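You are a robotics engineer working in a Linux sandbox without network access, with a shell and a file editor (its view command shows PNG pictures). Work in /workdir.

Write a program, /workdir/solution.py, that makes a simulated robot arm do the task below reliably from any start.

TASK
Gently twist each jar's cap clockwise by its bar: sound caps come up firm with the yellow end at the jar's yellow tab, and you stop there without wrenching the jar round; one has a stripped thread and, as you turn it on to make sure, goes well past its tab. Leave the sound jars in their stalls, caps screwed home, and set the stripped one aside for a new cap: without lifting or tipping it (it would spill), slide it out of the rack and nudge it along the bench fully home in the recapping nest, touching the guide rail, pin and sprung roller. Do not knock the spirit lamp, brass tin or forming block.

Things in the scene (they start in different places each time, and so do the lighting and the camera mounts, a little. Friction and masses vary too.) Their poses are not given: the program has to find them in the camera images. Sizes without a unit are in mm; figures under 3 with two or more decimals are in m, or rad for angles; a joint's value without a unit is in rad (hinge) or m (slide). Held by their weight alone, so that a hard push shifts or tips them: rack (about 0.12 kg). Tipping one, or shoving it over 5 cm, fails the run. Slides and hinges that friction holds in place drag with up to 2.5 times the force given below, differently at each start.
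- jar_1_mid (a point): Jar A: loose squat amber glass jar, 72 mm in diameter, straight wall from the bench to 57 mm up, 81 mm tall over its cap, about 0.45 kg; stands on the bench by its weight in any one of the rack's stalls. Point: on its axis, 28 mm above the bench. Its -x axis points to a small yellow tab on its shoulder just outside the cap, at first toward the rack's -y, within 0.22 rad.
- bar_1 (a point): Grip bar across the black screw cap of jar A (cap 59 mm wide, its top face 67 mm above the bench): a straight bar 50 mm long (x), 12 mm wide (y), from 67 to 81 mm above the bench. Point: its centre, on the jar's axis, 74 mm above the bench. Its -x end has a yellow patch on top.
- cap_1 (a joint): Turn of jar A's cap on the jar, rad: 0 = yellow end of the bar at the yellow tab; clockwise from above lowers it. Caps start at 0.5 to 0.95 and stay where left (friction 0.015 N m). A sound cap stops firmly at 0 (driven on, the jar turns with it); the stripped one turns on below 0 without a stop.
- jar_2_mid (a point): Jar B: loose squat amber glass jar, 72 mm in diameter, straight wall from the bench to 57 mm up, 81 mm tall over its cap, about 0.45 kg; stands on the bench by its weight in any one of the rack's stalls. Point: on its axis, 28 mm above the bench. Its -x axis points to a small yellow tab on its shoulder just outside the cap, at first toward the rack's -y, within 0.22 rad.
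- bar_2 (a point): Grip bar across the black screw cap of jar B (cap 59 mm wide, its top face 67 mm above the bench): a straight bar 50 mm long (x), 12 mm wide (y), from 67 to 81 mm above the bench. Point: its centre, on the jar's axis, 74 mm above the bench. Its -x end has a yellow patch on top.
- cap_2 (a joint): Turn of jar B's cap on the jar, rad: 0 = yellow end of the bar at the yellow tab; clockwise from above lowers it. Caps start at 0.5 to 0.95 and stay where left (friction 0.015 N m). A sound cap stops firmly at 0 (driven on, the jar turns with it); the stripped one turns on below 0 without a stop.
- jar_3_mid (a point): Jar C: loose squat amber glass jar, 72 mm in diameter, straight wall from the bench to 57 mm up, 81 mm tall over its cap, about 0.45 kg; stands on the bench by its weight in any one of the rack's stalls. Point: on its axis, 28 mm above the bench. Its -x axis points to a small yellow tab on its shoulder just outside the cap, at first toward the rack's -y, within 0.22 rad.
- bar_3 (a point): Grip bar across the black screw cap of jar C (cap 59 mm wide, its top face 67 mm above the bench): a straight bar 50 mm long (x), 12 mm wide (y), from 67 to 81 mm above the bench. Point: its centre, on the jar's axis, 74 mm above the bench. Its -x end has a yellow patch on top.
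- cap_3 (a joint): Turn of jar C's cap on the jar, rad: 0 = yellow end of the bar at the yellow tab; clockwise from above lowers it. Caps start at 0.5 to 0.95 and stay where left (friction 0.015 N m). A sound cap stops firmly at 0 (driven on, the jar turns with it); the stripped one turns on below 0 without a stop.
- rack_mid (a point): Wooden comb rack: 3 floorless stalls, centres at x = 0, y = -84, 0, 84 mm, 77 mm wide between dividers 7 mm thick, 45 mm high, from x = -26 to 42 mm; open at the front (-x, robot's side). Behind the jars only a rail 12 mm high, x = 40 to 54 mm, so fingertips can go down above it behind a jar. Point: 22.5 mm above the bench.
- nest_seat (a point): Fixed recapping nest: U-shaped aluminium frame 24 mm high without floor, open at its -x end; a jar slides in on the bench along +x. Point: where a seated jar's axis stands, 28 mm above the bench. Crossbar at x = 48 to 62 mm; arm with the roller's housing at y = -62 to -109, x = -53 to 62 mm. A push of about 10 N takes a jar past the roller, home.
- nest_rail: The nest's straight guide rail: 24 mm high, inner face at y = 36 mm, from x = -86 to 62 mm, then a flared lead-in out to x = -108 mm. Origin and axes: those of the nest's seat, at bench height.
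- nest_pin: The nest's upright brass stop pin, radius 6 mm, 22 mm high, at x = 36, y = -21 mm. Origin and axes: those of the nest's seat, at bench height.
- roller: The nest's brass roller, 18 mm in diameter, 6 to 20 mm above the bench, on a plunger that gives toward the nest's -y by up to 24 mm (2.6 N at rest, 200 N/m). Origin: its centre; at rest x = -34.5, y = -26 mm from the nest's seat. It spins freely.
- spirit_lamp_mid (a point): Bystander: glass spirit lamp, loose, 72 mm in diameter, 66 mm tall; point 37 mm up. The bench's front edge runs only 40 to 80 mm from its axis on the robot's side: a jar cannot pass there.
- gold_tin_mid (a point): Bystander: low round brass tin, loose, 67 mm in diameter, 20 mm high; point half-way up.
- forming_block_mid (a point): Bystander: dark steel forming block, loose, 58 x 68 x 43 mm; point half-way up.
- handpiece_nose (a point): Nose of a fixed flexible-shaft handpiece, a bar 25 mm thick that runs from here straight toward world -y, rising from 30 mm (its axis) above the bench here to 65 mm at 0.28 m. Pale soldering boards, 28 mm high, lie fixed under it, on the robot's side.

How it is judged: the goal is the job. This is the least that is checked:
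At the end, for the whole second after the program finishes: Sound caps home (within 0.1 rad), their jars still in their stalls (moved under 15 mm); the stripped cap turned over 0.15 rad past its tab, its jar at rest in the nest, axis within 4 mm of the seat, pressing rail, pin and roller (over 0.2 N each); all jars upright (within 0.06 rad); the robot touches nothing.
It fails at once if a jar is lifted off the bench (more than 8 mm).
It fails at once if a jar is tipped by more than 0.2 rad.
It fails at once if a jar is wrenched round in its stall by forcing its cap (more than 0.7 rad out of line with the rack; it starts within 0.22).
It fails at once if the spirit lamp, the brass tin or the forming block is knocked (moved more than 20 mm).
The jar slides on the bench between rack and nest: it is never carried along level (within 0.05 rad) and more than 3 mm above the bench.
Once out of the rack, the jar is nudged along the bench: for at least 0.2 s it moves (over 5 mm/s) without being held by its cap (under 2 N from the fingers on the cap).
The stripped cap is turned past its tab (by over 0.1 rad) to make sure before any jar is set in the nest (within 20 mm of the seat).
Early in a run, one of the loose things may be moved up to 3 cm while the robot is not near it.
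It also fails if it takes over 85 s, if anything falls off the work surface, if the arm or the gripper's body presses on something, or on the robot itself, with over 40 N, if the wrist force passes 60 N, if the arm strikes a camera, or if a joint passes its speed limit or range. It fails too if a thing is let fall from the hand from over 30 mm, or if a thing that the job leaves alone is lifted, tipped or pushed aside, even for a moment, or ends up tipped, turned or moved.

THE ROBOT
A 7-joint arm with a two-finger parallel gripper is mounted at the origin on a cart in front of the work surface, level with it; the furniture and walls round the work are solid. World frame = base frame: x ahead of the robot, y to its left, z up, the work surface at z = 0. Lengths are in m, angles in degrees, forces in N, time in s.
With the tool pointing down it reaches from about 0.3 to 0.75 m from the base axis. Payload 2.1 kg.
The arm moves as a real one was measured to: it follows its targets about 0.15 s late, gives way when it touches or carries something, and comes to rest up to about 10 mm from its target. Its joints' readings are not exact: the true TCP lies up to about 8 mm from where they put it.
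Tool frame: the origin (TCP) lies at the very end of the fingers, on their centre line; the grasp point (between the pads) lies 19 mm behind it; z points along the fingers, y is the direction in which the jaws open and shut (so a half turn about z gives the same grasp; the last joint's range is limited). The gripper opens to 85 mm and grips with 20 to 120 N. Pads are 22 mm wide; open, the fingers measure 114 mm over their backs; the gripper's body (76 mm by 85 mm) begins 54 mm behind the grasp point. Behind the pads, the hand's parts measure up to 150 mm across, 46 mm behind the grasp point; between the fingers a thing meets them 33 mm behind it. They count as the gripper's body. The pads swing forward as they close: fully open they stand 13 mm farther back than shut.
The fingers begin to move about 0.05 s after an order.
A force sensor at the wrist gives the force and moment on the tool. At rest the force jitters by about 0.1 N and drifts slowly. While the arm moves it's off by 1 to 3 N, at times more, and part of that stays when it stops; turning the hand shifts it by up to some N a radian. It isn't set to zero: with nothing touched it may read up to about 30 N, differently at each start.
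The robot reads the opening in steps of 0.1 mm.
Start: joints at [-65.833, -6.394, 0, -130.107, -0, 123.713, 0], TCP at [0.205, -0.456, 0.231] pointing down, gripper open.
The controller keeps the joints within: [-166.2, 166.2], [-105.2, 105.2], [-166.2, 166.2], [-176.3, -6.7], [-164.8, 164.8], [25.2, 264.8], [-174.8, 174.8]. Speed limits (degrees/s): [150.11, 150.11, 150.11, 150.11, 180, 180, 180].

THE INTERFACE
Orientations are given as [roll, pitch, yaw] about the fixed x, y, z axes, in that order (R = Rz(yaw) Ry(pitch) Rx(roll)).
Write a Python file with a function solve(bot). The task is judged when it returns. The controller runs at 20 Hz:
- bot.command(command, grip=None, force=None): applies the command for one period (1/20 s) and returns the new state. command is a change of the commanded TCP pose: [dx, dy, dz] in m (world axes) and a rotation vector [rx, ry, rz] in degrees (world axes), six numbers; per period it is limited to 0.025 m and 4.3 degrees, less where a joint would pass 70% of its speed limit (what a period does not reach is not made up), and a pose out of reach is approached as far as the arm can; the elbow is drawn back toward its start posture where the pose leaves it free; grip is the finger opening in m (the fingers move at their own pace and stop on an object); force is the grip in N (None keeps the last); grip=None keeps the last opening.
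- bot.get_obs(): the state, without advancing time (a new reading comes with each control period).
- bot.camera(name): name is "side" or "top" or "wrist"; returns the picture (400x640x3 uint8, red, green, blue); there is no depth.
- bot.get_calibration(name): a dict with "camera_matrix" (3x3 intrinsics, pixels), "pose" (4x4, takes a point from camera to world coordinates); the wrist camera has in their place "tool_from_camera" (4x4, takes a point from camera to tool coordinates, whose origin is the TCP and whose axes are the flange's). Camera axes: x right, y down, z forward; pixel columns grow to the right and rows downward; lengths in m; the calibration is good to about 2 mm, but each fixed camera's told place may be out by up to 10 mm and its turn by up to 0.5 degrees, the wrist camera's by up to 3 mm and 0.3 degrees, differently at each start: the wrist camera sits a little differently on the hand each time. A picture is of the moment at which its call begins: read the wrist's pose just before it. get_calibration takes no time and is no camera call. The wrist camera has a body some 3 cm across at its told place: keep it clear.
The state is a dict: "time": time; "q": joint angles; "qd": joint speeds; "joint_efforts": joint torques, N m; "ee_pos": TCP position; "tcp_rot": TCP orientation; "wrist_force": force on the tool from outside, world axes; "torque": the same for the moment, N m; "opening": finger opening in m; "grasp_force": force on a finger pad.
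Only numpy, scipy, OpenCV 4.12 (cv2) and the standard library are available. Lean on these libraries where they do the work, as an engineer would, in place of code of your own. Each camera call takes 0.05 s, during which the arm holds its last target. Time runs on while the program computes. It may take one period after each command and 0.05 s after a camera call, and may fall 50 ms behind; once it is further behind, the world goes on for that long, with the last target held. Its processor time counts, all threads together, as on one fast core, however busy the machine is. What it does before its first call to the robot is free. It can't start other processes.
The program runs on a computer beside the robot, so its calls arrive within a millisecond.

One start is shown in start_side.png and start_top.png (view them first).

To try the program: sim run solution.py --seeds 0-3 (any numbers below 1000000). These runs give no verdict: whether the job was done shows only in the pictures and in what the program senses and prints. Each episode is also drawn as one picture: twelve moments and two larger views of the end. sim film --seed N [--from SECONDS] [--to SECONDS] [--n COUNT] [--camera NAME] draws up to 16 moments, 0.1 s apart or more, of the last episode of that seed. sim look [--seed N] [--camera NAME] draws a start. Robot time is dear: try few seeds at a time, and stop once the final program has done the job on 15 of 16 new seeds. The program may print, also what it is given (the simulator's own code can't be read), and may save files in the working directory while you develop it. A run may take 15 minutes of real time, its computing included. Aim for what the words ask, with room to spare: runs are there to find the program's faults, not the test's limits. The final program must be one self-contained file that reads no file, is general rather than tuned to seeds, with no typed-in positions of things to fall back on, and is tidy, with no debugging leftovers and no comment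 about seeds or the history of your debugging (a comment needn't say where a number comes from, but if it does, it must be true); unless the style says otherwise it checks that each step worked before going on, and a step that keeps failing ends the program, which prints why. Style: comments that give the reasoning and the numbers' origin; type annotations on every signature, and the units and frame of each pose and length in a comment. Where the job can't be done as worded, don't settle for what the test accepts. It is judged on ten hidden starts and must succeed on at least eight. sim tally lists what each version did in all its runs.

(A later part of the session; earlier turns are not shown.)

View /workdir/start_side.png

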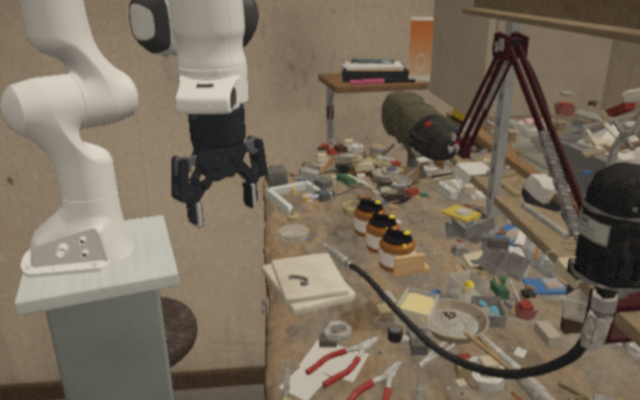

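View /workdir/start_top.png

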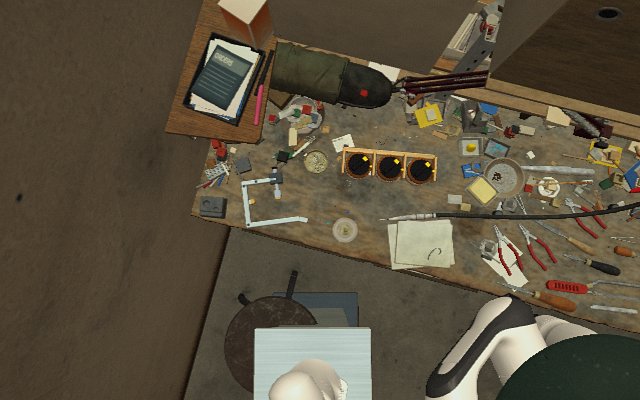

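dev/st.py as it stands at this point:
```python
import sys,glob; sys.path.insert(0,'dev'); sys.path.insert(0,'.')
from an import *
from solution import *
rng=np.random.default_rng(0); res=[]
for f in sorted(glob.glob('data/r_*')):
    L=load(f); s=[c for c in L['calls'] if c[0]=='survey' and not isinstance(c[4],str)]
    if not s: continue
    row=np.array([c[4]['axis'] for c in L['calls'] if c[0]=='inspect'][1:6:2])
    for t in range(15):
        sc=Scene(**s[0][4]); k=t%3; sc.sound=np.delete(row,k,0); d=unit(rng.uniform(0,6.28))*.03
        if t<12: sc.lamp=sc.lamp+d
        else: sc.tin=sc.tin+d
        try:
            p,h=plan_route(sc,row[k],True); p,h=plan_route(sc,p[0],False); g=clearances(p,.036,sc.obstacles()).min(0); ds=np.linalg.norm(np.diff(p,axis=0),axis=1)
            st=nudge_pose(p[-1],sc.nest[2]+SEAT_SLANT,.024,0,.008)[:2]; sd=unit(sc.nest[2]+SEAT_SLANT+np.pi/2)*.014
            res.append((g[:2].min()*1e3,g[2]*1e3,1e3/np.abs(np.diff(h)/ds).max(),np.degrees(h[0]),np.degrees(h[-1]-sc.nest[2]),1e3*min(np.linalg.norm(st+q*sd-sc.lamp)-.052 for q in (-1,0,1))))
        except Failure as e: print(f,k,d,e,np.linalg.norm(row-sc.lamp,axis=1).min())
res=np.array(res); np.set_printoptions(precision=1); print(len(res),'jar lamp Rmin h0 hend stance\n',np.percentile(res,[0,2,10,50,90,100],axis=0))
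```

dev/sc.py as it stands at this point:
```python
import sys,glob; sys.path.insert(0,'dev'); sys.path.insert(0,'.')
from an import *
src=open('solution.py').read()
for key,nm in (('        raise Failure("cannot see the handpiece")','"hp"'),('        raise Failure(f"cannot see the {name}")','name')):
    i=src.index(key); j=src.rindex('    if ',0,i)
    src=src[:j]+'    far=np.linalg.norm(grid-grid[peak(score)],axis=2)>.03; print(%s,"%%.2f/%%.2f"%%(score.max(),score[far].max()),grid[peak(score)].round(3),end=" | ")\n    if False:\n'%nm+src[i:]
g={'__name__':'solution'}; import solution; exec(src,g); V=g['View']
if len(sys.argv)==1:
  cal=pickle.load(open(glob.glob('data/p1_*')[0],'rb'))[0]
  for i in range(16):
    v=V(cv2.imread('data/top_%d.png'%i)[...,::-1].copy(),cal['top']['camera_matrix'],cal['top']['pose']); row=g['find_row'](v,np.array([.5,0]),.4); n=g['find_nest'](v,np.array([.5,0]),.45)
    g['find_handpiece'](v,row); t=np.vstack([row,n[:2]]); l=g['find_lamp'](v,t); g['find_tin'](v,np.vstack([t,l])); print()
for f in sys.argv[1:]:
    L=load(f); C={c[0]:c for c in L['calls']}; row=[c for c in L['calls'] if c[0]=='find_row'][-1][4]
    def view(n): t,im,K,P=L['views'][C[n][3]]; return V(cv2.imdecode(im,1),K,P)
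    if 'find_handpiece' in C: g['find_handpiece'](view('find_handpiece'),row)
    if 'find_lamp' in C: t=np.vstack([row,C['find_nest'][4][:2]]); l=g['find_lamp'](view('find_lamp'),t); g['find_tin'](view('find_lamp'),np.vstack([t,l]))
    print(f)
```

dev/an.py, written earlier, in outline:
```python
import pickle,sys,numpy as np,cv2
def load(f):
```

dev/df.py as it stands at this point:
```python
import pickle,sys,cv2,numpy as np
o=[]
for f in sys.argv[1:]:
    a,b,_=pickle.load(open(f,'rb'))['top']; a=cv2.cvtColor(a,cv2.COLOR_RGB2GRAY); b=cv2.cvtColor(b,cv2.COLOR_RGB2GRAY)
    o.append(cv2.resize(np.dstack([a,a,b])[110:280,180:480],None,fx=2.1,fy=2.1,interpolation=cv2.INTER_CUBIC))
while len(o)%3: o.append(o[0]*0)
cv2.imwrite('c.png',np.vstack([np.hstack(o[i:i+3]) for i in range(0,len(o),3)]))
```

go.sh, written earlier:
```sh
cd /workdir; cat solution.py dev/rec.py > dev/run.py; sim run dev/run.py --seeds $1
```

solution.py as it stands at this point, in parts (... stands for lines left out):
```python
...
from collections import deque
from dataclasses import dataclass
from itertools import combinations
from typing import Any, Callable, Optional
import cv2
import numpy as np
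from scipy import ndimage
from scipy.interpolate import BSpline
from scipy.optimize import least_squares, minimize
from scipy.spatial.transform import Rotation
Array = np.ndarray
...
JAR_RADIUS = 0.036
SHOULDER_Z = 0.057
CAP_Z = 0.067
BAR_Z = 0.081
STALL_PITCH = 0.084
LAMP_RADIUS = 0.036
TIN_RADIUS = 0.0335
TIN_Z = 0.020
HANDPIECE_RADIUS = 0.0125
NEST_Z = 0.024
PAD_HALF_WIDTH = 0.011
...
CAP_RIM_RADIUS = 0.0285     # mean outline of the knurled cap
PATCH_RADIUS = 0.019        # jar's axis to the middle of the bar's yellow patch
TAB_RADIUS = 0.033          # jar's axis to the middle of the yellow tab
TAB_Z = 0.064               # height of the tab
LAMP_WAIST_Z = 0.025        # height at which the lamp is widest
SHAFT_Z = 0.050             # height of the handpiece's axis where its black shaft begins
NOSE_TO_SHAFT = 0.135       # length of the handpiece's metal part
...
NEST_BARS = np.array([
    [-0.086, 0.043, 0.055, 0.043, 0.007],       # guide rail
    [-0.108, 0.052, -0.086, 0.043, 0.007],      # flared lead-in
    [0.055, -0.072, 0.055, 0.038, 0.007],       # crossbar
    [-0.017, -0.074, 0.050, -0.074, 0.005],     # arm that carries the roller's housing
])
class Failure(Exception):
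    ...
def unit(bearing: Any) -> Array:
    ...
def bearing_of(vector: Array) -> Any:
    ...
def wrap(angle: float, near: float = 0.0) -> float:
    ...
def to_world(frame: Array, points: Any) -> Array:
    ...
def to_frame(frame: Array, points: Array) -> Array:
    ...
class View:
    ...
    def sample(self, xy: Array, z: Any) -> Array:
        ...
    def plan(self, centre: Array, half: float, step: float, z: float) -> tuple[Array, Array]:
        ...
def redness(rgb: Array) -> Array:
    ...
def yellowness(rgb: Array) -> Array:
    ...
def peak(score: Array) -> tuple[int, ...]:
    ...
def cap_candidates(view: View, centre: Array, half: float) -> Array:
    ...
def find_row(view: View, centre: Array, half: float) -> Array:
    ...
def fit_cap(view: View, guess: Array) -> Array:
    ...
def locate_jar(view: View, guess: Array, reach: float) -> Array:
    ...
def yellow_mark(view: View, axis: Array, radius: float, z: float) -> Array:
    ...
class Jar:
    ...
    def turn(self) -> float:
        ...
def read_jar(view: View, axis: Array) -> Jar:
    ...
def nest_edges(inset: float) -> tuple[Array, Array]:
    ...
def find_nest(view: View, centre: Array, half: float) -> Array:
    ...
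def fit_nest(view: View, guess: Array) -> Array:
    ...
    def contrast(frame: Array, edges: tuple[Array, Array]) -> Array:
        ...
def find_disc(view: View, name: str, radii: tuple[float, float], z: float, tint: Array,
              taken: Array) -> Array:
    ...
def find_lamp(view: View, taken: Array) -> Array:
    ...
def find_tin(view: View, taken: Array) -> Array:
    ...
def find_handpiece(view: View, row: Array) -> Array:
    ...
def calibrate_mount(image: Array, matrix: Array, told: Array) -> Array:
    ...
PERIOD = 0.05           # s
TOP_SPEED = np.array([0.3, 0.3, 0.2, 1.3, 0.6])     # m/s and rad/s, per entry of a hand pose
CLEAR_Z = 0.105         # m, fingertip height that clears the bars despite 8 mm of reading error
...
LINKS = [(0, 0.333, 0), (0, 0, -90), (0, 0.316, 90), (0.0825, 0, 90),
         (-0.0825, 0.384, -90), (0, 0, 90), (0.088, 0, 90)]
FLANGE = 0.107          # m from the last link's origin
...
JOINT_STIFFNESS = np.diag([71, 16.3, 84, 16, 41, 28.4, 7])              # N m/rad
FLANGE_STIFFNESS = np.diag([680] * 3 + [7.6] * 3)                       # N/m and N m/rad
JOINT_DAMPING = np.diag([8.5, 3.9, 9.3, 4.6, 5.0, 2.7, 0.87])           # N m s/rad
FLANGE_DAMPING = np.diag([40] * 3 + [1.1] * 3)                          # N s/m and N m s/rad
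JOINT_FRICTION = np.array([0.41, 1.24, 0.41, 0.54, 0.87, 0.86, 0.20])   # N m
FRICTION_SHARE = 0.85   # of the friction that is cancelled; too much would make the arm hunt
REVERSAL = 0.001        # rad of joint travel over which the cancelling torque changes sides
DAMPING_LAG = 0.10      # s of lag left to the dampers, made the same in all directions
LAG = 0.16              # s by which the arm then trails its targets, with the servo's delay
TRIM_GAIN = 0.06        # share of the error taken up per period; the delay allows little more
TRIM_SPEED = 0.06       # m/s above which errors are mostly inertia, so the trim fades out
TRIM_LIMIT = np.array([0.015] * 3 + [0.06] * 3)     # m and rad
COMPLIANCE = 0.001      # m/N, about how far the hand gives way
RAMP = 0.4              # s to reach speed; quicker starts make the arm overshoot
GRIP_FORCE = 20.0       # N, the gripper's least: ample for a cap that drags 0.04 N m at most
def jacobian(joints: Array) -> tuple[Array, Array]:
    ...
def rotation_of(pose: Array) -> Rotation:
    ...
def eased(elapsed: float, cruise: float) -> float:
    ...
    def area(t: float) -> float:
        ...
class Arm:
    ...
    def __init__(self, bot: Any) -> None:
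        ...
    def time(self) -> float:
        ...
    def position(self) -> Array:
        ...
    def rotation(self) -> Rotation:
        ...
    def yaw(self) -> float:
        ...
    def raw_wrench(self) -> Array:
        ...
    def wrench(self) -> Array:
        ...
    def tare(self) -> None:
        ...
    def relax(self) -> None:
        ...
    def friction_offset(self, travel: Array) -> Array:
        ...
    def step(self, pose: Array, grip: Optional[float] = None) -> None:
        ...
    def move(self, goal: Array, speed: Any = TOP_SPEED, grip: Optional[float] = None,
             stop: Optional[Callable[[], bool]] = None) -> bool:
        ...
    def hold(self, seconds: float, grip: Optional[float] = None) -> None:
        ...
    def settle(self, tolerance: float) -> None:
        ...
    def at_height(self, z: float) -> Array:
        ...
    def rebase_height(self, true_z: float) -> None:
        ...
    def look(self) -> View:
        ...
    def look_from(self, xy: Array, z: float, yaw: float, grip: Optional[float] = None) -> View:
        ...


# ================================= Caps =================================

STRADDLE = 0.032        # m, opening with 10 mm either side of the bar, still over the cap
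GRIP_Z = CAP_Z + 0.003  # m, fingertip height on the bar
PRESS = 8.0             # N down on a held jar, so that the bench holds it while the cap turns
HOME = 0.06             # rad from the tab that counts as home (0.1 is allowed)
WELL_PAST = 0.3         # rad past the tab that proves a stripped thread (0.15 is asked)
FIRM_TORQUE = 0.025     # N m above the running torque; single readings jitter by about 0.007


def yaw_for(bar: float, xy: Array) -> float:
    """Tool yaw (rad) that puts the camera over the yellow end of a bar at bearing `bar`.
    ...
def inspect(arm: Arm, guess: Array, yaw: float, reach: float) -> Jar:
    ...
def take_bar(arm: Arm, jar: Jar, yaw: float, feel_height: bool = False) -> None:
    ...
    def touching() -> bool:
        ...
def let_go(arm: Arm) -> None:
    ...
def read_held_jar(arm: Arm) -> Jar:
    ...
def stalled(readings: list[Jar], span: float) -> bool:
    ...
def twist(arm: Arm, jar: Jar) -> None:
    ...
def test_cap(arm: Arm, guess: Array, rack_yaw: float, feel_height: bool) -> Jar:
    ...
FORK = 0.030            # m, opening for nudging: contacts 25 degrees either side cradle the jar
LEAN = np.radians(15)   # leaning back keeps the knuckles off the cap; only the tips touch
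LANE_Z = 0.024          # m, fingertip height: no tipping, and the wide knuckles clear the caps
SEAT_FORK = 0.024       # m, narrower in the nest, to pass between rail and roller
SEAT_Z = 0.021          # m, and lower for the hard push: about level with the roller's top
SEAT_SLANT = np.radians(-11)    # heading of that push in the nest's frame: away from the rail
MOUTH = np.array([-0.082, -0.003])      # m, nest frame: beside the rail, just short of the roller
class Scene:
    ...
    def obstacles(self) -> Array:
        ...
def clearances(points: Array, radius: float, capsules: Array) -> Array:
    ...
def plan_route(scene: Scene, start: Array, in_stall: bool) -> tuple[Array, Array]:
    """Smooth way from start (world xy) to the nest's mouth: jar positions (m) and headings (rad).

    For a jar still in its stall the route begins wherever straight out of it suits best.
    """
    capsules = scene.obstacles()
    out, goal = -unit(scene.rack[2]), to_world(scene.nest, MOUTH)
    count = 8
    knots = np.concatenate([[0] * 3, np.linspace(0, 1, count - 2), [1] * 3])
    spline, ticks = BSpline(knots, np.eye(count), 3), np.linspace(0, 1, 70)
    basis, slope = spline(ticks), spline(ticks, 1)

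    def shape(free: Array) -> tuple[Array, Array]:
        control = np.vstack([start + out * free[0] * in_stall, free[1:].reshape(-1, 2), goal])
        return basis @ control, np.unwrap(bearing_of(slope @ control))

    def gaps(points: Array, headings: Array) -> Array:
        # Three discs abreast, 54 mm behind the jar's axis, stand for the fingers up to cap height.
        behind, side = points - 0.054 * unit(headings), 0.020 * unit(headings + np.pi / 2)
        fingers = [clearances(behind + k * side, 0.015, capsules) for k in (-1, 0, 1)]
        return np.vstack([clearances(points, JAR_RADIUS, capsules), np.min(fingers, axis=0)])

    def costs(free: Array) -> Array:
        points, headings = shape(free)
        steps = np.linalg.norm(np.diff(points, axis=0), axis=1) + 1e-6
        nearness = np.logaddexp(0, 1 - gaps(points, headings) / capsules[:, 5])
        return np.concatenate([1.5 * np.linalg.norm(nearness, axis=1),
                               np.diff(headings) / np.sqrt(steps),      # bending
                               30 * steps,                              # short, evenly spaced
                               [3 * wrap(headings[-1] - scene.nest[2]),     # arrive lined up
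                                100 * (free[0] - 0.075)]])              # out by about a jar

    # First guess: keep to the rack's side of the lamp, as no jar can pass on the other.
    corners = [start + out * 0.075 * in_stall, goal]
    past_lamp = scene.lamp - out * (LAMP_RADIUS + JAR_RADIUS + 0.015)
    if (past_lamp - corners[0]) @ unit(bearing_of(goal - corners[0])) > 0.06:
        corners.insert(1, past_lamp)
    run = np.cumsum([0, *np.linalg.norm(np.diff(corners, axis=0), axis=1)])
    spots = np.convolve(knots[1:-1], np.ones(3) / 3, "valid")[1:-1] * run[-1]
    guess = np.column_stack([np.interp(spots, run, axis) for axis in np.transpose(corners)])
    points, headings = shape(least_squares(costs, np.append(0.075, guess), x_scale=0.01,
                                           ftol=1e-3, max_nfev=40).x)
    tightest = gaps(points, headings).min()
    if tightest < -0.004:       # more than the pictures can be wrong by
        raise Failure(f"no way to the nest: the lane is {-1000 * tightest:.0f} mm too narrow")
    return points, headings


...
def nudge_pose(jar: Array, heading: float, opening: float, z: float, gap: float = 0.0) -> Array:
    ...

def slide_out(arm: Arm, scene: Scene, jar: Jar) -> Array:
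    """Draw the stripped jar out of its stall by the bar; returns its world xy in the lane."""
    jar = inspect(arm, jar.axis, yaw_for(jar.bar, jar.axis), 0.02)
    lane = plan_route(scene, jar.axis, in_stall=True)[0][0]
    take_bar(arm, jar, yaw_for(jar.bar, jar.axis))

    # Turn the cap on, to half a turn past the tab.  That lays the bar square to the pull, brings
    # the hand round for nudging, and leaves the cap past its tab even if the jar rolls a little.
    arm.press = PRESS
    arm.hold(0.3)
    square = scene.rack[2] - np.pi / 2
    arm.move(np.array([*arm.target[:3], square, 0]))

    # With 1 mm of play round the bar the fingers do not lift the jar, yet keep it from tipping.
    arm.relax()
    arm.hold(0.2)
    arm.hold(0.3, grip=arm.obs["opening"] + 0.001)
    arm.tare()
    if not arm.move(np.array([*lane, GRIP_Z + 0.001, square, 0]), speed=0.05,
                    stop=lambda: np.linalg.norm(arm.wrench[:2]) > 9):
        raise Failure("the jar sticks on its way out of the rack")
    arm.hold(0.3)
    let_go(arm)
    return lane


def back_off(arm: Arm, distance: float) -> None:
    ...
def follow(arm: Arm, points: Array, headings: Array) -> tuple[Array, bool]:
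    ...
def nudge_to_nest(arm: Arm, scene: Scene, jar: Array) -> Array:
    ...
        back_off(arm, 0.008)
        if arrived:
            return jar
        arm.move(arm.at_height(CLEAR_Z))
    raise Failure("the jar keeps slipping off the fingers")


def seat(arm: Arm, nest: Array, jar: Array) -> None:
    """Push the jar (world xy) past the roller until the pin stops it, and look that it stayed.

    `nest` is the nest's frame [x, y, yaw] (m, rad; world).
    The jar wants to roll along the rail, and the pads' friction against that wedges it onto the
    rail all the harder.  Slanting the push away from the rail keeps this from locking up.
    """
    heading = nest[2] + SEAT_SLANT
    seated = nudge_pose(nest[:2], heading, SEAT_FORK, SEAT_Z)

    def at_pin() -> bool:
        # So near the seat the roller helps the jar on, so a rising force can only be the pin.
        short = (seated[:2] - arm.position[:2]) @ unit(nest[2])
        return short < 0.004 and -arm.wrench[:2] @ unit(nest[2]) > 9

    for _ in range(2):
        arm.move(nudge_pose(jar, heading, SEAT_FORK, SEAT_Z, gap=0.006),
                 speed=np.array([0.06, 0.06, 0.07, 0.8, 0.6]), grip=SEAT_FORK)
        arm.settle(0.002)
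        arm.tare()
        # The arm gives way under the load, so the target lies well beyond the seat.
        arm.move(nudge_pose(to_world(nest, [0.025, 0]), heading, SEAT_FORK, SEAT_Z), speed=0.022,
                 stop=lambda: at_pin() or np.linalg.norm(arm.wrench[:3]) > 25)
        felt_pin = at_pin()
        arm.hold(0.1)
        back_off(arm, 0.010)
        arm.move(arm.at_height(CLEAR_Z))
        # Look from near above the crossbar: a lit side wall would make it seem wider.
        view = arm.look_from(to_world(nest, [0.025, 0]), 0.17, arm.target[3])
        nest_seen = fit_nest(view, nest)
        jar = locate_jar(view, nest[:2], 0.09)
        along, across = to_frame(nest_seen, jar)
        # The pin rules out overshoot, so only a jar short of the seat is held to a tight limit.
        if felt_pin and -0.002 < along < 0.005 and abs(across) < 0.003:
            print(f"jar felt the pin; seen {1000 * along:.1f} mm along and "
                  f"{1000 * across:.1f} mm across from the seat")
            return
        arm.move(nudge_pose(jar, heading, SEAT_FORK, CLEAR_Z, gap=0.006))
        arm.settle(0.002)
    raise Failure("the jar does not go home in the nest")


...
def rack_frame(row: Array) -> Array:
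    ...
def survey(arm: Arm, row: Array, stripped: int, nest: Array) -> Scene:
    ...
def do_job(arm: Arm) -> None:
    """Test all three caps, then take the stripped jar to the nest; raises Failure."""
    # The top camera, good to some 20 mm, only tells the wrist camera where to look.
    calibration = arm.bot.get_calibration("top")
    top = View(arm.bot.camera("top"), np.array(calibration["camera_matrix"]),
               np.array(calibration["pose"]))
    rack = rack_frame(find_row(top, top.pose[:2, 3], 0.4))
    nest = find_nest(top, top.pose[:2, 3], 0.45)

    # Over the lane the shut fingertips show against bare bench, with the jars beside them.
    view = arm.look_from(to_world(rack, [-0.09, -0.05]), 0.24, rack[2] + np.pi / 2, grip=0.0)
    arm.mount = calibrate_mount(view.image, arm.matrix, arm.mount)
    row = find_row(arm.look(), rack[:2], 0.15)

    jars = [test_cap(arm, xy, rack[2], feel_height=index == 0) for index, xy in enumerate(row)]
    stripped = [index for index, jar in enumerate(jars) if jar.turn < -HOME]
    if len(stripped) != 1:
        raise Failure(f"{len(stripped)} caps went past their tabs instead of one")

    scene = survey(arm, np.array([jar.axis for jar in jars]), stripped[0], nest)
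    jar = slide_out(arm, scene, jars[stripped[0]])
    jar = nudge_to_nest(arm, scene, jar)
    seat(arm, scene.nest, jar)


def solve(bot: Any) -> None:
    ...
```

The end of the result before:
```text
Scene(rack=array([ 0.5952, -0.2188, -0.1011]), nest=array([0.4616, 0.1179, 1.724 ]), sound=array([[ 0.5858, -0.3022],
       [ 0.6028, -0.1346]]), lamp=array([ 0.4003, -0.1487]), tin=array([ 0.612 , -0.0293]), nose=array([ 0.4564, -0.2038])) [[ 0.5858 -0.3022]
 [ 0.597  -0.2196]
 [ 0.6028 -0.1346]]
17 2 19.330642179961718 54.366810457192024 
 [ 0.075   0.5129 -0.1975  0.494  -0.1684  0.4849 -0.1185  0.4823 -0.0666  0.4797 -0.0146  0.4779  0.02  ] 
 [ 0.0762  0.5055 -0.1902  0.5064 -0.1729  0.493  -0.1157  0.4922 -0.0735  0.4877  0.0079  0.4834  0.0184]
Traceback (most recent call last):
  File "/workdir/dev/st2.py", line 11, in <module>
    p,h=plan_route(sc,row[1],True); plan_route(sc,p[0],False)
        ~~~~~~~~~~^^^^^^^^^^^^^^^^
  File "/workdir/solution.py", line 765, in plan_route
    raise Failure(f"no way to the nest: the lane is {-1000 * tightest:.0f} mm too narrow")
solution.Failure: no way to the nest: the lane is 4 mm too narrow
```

```bash
cd /workdir; python3 - <<'E'
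s=open('solution.py').read()
def rep(a,b):
    global s
    assert s.count(a)==1,a
    s=s.replace(a,b)
def between(a,b,new):
    global s
    i=s.index(a); j=s.index(b,i); s=s[:i]+new+s[j:]
between("    # First guess: keep to","    run = np.cumsum",'''    # First guess: along the rack's front until past the lamp, as no jar can pass on its far side.
    corners, along = [start + out * 0.075 * in_stall, goal], unit(scene.rack[2] + np.pi / 2)
    straight = min((scene.lamp - start) @ along + 0.04, (goal - start) @ along - 0.04)
    if straight > 0.01:
        corners.insert(1, corners[0] + along * straight)
''')
rep("def seat(arm: Arm, nest: Array, jar: Array)",'''def step_round(arm: Arm, scene: Scene, jar: Array, heading: float) -> None:
    """Swing the fingers round behind the jar (world xy) to push at `heading` (rad, world)."""
    slow = np.array([0.06, 0.06, 0.07, 0.8, 0.6])       # m/s and rad/s
    stance = nudge_pose(jar, heading, SEAT_FORK, SEAT_Z, gap=0.006)
    # The fingers reach some 28 mm from the TCP.  If the lamp stands that near, first nudge the jar
    # on to the roller from the present side, and swing round only as it moves away.
    if np.linalg.norm(stance[:2] - scene.lamp) < LAMP_RADIUS + 0.028:
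        halfway = wrap(arm.target[3] + np.pi, heading) / 2 + heading / 2
        arm.move(nudge_pose(to_world(scene.nest, [-0.072, 0]), halfway, SEAT_FORK, SEAT_Z),
                 speed=slow / 3, grip=SEAT_FORK)
        arm.move(nudge_pose(to_world(scene.nest, [-0.066, 0]), heading, SEAT_FORK, SEAT_Z),
                 speed=slow / 2)
    else:
        arm.move(stance, speed=slow, grip=SEAT_FORK)
        arm.settle(0.002)
        arm.tare()


def seat(arm: Arm, scene: Scene, jar: Array)''')
rep("    `nest` is the nest's frame [x, y, yaw] (m, rad; world).\n","")
rep("    heading = nest[2] + SEAT_SLANT\n","    nest = scene.nest\n    heading = nest[2] + SEAT_SLANT\n")
between("        arm.move(nudge_pose(jar, heading, SEAT_FORK, SEAT_Z, gap=0.006),","        # The arm gives way","        step_round(arm, scene, jar, heading)\n")
rep("seat(arm, scene.nest, jar)","seat(arm, scene, jar)")
open('solution.py','w').write(s)
E
OMP_NUM_THREADS=1 python3 dev/st.py
# dev-only trial: pretend the lamp stands close to the nest's mouth, to exercise the steep route and the step_round branch
cat solution.py dev/rec.py > dev/run2.py; cat >> dev/run2.py <<'E'
_sv = survey
def survey(*a):
    s = _sv(*a); print('real lamp', to_frame(s.nest, s.lamp)); s.lamp = to_world(s.nest, [-0.178, 0.035]); return s
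E
sim run dev/run2.py --seeds 6 | tee /tmp/o.txt; F=$(grep -o 'data/r_[0-9]*.pkl' /tmp/o.txt); python3 dev/sum.py $F; python3 dev/sc.py $F; python3 dev/an.py $F | tail -8
```

View /workdir/b.png

```text
135 jar lamp Rmin h0 hend stance
 [[  2.3  -2.5  25.5  77.   -0.8 -13.5]
 [  3.8   2.2  53.3  80.5   0.6   0. ]
 [  5.1   7.3  84.3  85.9   4.   14.4]
 [ 13.9  19.6 166.7  88.9  22.6  43.9]
 [ 47.1  39.4 274.   95.7  45.6  71.7]
 [ 52.3  55.6 471.  110.6  60.7  95.1]]
seed 6: ran (67.21 s, 0.71 s of it while the program computed)
  peaks (forces smoothed over 0.04 s; joint_speed as a share of its limit): {'wrist_N': 13.4, 'joint_speed': 0.4}
  printed:
    cap turned from 0.70 to -0.01 rad; its jar shifted 0.9 mm and turned 0.06 rad
    cap turned from 0.59 to -0.01 rad; its jar shifted 1.6 mm and turned 0.08 rad
    cap turned from 0.90 to -0.39 rad; its jar shifted 1.6 mm and turned 0.03 rad
    real lamp [-0.19936531  0.05155892]
    jar felt the pin; seen 1.0 mm along and 0.3 mm across from the seat
    done after 65.7 s
    data/r_92249569.pkl zerr 0.0051713958894399475 mount [-0.00348451 -0.00050013  0.00101318]
seed 6 drawn, picture: /workdir/pics/film_16_6.png
1 run
== data/r_92249569.pkl t 65.7 []
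 jar moved mm [0.9, 1.6, 1.6] turned [-0.06, -0.08, -0.03] min fz twist [-2.8, -0.4, -0.6]
 follows 1 dev max 3.0 plan gaps jars [110.8  39.9] lamp,tin,hp [29.9 20.2 38.2] div 10.2 Fmax 2.7
 slide F [2.7 1.1 1.2] z 0.0696 0.0721 landing err [ 2.1 -1.3]
 seat: hand end [7.4 2. ] F [-11.8   4.6] lat range -45.0 3.6 ramp F [-9.9 -2.7] z 0.0196 0.0234 jar-seat [1.  0.3] nest refit [ 3.3 -0.8]
hp 0.62/0.35 [ 0.458 -0.342] | lamp 0.91/0.52 [ 0.424 -0.11 ] | tin 0.91/0.56 [ 0.604 -0.044] | data/r_92249569.pkl
locate_jar     53.42 53.42 v73 [ 0.5141 -0.0411]
locate_jar     53.98 53.98 v74 [ 0.5019 -0.0162]
locate_jar     54.52 54.52 v75 [0.486  0.0043]
locate_jar     54.98 54.98 v76 [0.483  0.0073]
follow         50.67 54.98 v76 (([0.483 , 0.0073]), np.True_)
fit_nest       65.72 65.72 v77 [0.4838 0.0906 1.5339]
locate_jar     65.72 65.72 v77 [0.4835 0.0916]
seat           55.58 65.72 v77 None
```

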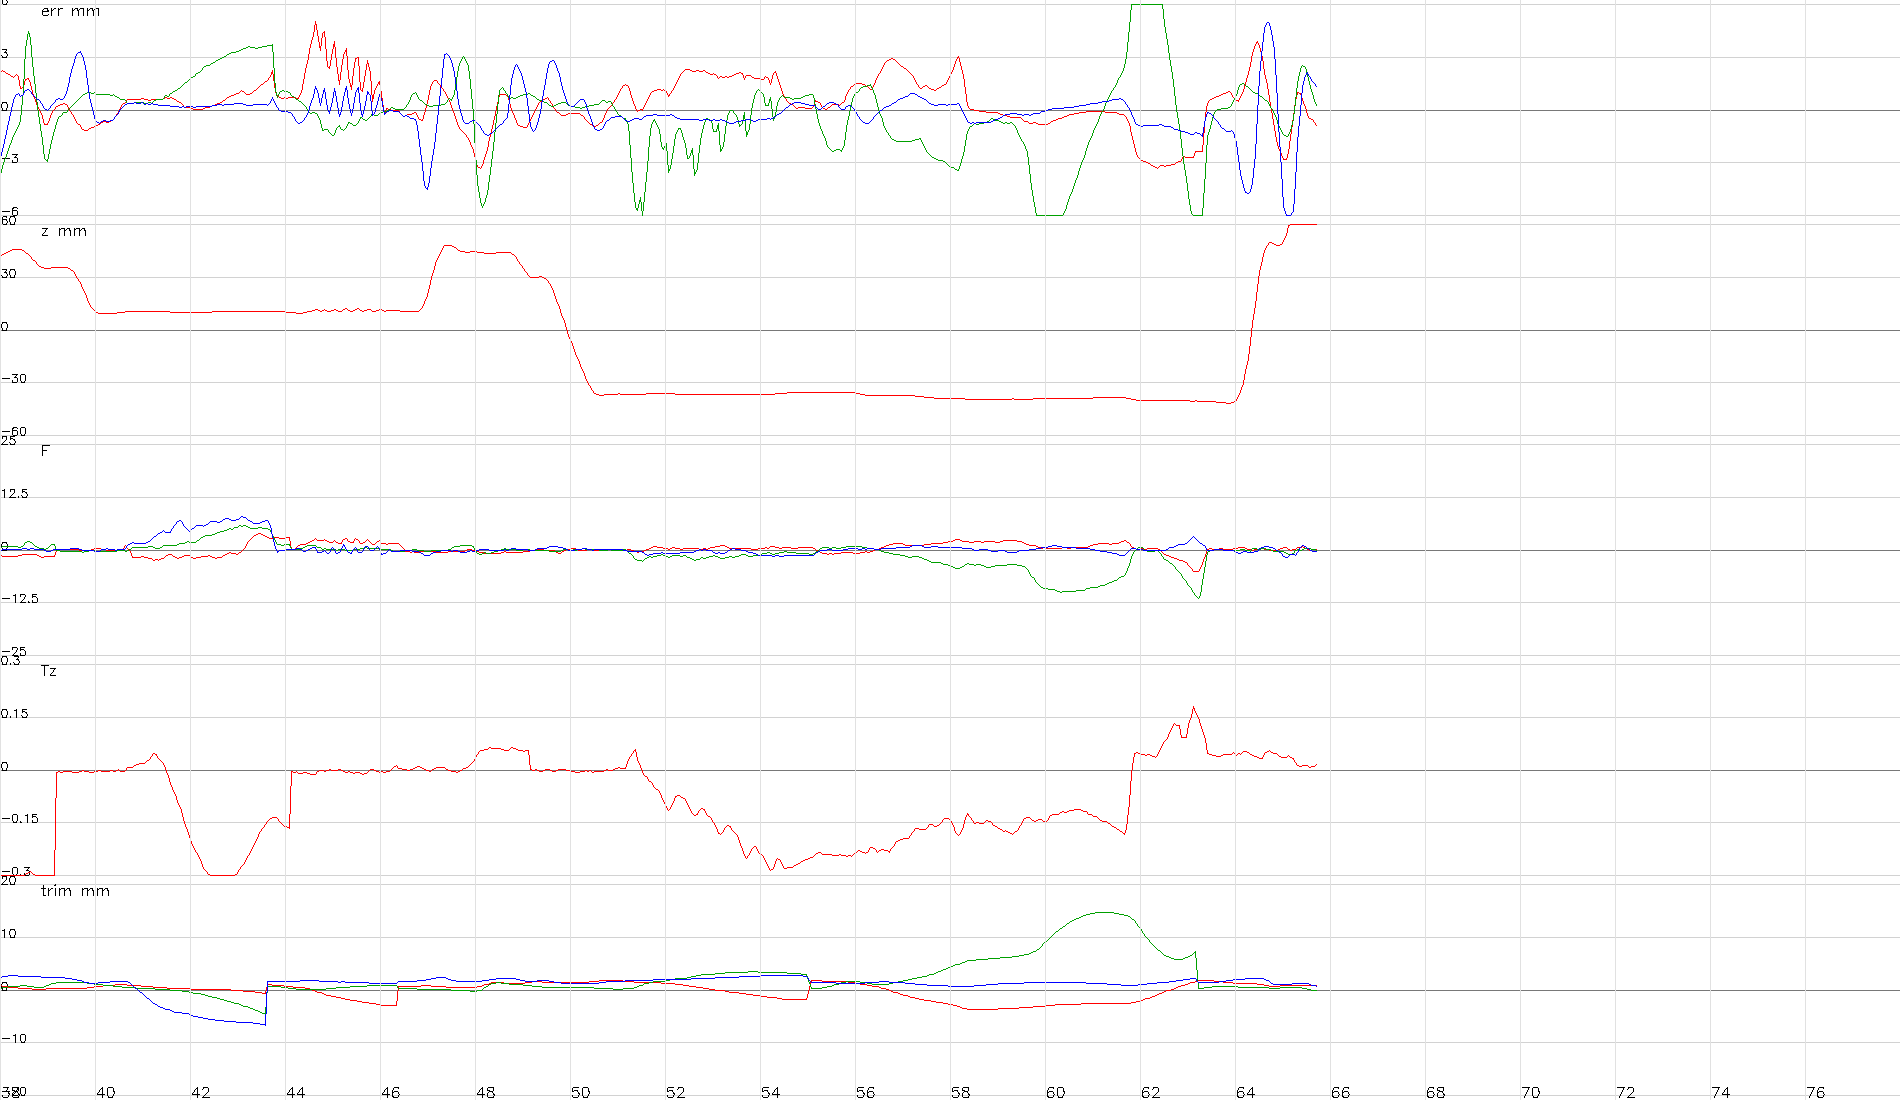

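```bash
cd /workdir; python3 - <<'E'
base=open('solution.py').read()+open('dev/rec.py').read()
extra='''
# dev: go straight to sliding two jars out, one caged and one clamped, taking pictures on the way
def do_job(arm):
    c = arm.bot.get_calibration("top"); top = View(arm.bot.camera("top"), np.array(c["camera_matrix"]), np.array(c["pose"]))
    rack = rack_frame(find_row(top, top.pose[:2, 3], 0.4))
    view = arm.look_from(to_world(rack, [-0.09, -0.05]), 0.24, rack[2] + np.pi / 2, grip=0.0)
    arm.mount = calibrate_mount(view.image, arm.matrix, arm.mount); row = find_row(arm.look(), rack[:2], 0.15)
    jar = inspect(arm, row[2], 2.2, .04); take_bar(arm, jar, yaw_for(jar.bar, jar.axis), True)
    arm.press = PRESS; arm.hold(.3); square = rack[2] - np.pi / 2; arm.move(np.array([*arm.target[:3], square, 0]))
    p0 = arm.target[:2].copy(); arm.relax(); arm.hold(.3)
    def pull(d, z):
        n = [0]
        def pic():
            n[0] += 1
            if n[0] % 2 == 0: arm.look()
            return False
        t = arm.time; a = len(_L['views']); arm.look(); arm.move(np.array([*(p0 - d * unit(rack[2])), z, square, 0]), speed=0.075, stop=pic); arm.hold(.3); print('pull', t, arm.time, a, len(_L['views']))
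    arm.hold(.3, grip=arm.obs['opening'] + .001); arm.tare(); pull(.07, GRIP_Z + .001); pull(0.005, GRIP_Z + .001)
    arm.relax(); arm.hold(.3); arm.tare(); arm.hold(.3, grip=0.); arm.press = 4.; arm.hold(.4); pull(.07, arm.target[2]); let_go(arm); inspect(arm, arm.target[:2], square, .02)
'''
open('dev/run3.py','w').write(base+extra)
E
sim run dev/run3.py --seeds 6 | tee /tmp/o.txt; F=$(grep -o 'data/r_[0-9]*.pkl' /tmp/o.txt); python3 dev/an.py $F | grep inspect; python3 - $F <<'E'
import sys,re; sys.path.insert(0,'dev')
from an import *
L=load(sys.argv[1]); P=[l.split() for l in open('/tmp/o.txt') if 'pull' in l]; rows=[]
for p in (P[0],P[2]):
    a,b=int(p[3]),int(p[4]); rows.append(np.hstack([cv2.resize(cv2.imdecode(L['views'][i][1],1)[150:300,230:385,::-1],None,fx=2,fy=2,interpolation=cv2.INTER_CUBIC) for i in (a,a+4,a+6,a+7,a+8,a+10)]))
plot(L,float(P[0][1])-1,float(P[2][2])+1,'b.png'); b=cv2.imread('b.png')[np.r_[0:220,440:660],:1860]
cv2.imwrite('c.png',np.vstack(rows+[b]))
E
```

View /workdir/c.png

```text
seed 6: ran (24.5 s)
  peaks (forces smoothed over 0.04 s; joint_speed as a share of its limit): {'wrist_N': 10.98, 'joint_speed': 0.4}
  printed:
    pull 13.5 15.95 3 18
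    pull 15.95 18.25 18 32
    pull 19.25 21.45 32 45
    done after 23.1 s
    data/r_92250416.pkl zerr 0.0045420711974094585 mount [-0.00348451 -0.00050013  0.00101318]
seed 6 drawn, picture: /workdir/pics/film_17_6.png
1 run
inspect        2.90 4.30 v2 {'axis': ([ 0.5982, -0.1504]), 'bar': (-0.6017359642899708), 'tab': (-1.4982255813082492)}
inspect        22.30 23.10 v45 {'axis': ([ 0.533 , -0.1506]), 'bar': (1.5313489082989602), 'tab': (-2.508336535494658)}
```

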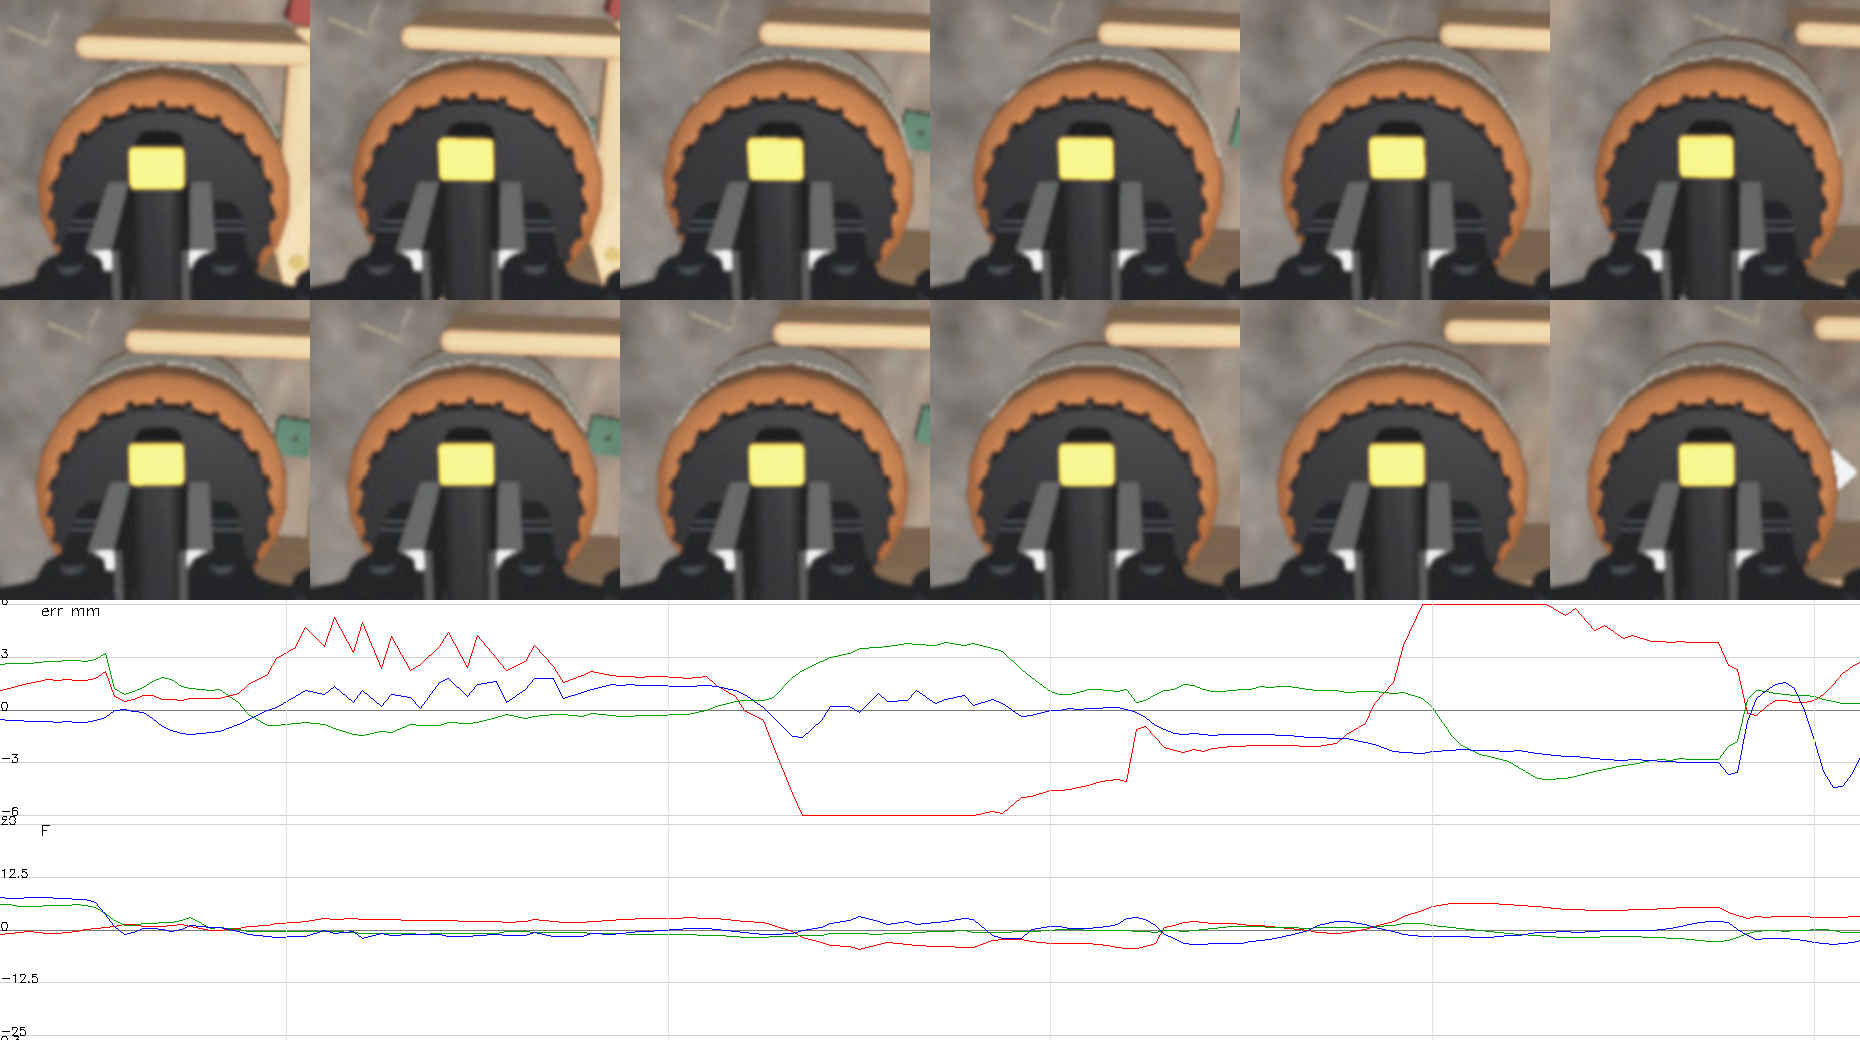

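```bash
cd /workdir; python3 - <<'E'
s=open('solution.py').read()
def between(a,b,new):
    global s
    i=s.index(a); j=s.index(b,i); s=s[:i]+new+s[j:]
between("    # Turn the cap on, to half a turn","    let_go(arm)\n    return lane",'''    # Turn the cap on, to half a turn past the tab.  That lays the bar square to the pull and brings
    # the hand round for nudging.  Also, a dragged jar can roll under its cap by up to pull / radius
    # (2.4 rad), which must not bring the cap back to its tab.
    arm.press = PRESS
    arm.hold(0.3)
    arm.move(np.array([*arm.target[:3], scene.rack[2] - np.pi / 2, 0]))

    # Turning the hand has shifted the force sensor: loosen the grip for a moment to zero it.
    arm.relax()
    arm.hold(0.1)
    arm.hold(0.35, grip=arm.obs["opening"] + 0.002)
    arm.tare()

    # Pulled this high up the jar would lean; the firm grip holds it upright, on the bench.
    arm.hold(0.15, grip=0.0)
    arm.press = DRAG_PRESS
    arm.hold(0.3)
    if not arm.move(np.append(lane, arm.target[2:]), speed=0.05,
                    stop=lambda: np.linalg.norm(arm.wrench[:2]) > 12):
        raise Failure("the jar sticks on its way out of the rack")
    arm.hold(0.6)
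''')
s=s.replace("HOME = 0.06 ","DRAG_PRESS = 2.5        # N down while it is slid: just enough to be sure it is not lifted\nHOME = 0.06 ")
open('solution.py','w').write(s)
E
awk 'length>100 {print FILENAME": "FNR}' solution.py; sh dev/go.sh 11,22 | tee /tmp/o.txt; F=$(grep -o 'data/r_[0-9]*.pkl' /tmp/o.txt); python3 dev/sum.py $F; python3 dev/sc.py $F; python3 - $F <<'E'
import sys; sys.path.insert(0,'dev'); sys.path.insert(0,'.')
from an import *
from solution import *
o=[]
for f in sys.argv[1:]:
    L=load(f); so=[c for c in L['calls'] if c[0]=='slide_out'][0]; t,im,K,P=L['views'][so[3]+1]; v=View(cv2.imdecode(im,1),K,P); j=read_jar(v,locate_jar(v,so[4],.02)); print('turn after slide',wrap(j.turn,-np.pi))
    plot(L,so[2]-9,so[2]+3,'b.png'); o.append(cv2.imread('b.png')[np.r_[0:220,440:660]])
cv2.imwrite('b.png',np.vstack(o))
E
python3 dev/df.py $F; python3 -c "
import cv2,numpy as np; b=cv2.imread('/workdir/b.png'); c=cv2.imread('/workdir/c.png'); cv2.imwrite('/workdir/b.png',np.vstack([b[:,:c.shape[1]],c]))"
```

View /workdir/b.png

```text
seed 11: ran (70.13 s, 0.38 s of it while the program computed)
  peaks (forces smoothed over 0.04 s; joint_speed as a share of its limit): {'wrist_N': 14.92, 'joint_speed': 0.4}
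  printed:
    cap turned from 0.76 to -0.38 rad; its jar shifted 2.0 mm and turned 0.00 rad
    cap turned from 0.96 to -0.01 rad; its jar shifted 1.0 mm and turned 0.08 rad
    cap turned from 0.88 to -0.01 rad; its jar shifted 1.3 mm and turned 0.05 rad
    jar felt the pin; seen 0.7 mm along and 1.2 mm across from the seat
    done after 68.6 s
    data/r_92252123.pkl zerr 0.004981109389970442 mount [-0.00448506 -0.00050077  0.00130392]
seed 22: ran (69.77 s, 0.72 s of it while the program computed)
  peaks (forces smoothed over 0.04 s; joint_speed as a share of its limit): {'wrist_N': 14.13, 'joint_speed': 0.4}
  printed:
    cap turned from 0.93 to -0.38 rad; its jar shifted 1.5 mm and turned 0.01 rad
    cap turned from 0.67 to -0.01 rad; its jar shifted 0.5 mm and turned 0.04 rad
    cap turned from 0.68 to -0.01 rad; its jar shifted 0.9 mm and turned 0.05 rad
    jar felt the pin; seen 2.0 mm along and 0.5 mm across from the seat
    done after 68.2 s
    data/r_92251894.pkl zerr 0.005166768222163859 mount [-0.00298682 -0.00102095  0.00086926]
seed 11 drawn, picture: /workdir/pics/film_19_11.png
seed 22 drawn, picture: /workdir/pics/film_19_22.png
2 run
== data/r_92252123.pkl t 68.6 []
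 jar moved mm [2.0, 1.0, 1.3] turned [0.0, -0.08, -0.05] min fz twist [-2.5, -1.1, -1.4]
 follows 1 dev max 3.0 plan gaps jars [ 4.7 14.3] lamp,tin,hp [20.4 34.5  4.7] div 5.3 Fmax 3.4
 slide F [3.3 2.7 1.9] z 0.0687 0.0694 landing err [ 0.9 -4.9]
 seat: hand end [6.4 0.4] F [-12.    5.1] lat range -34.6 1.2 ramp F [-9.6 -0.8] z 0.0205 0.0224 jar-seat [0.7 1.2] nest refit [ 1.3 -2.8]
== data/r_92251894.pkl t 68.2 []
 jar moved mm [1.5, 0.5, 0.9] turned [0.01, -0.04, -0.05] min fz twist [-2.1, -0.5, -1.3]
 follows 1 dev max 3.2 plan gaps jars [ 5.1 10.7] lamp,tin,hp [19.5 45.9  4.7] div 10.1 Fmax 3.3
 slide F [4.3 1.6 3.2] z 0.069 0.0702 landing err [ 1.9 -3.2]
 seat: hand end [7.6 0.5] F [-12.8   3. ] lat range -30.5 0.7 ramp F [-8.9 -1.3] z 0.0201 0.0225 jar-seat [2.  0.5] nest refit [ 1.8 -1.4]
hp 0.63/0.33 [ 0.457 -0.341] | lamp 0.81/0.62 [ 0.417 -0.122] | tin 0.87/0.60 [ 0.601 -0.042] | data/r_92252123.pkl
hp 0.62/0.35 [ 0.459 -0.342] | lamp 0.87/0.58 [ 0.414 -0.094] | tin 0.93/0.54 [ 0.614 -0.038] | data/r_92251894.pkl
turn after slide -2.265406358657221
turn after slide -2.8615724911822866
```

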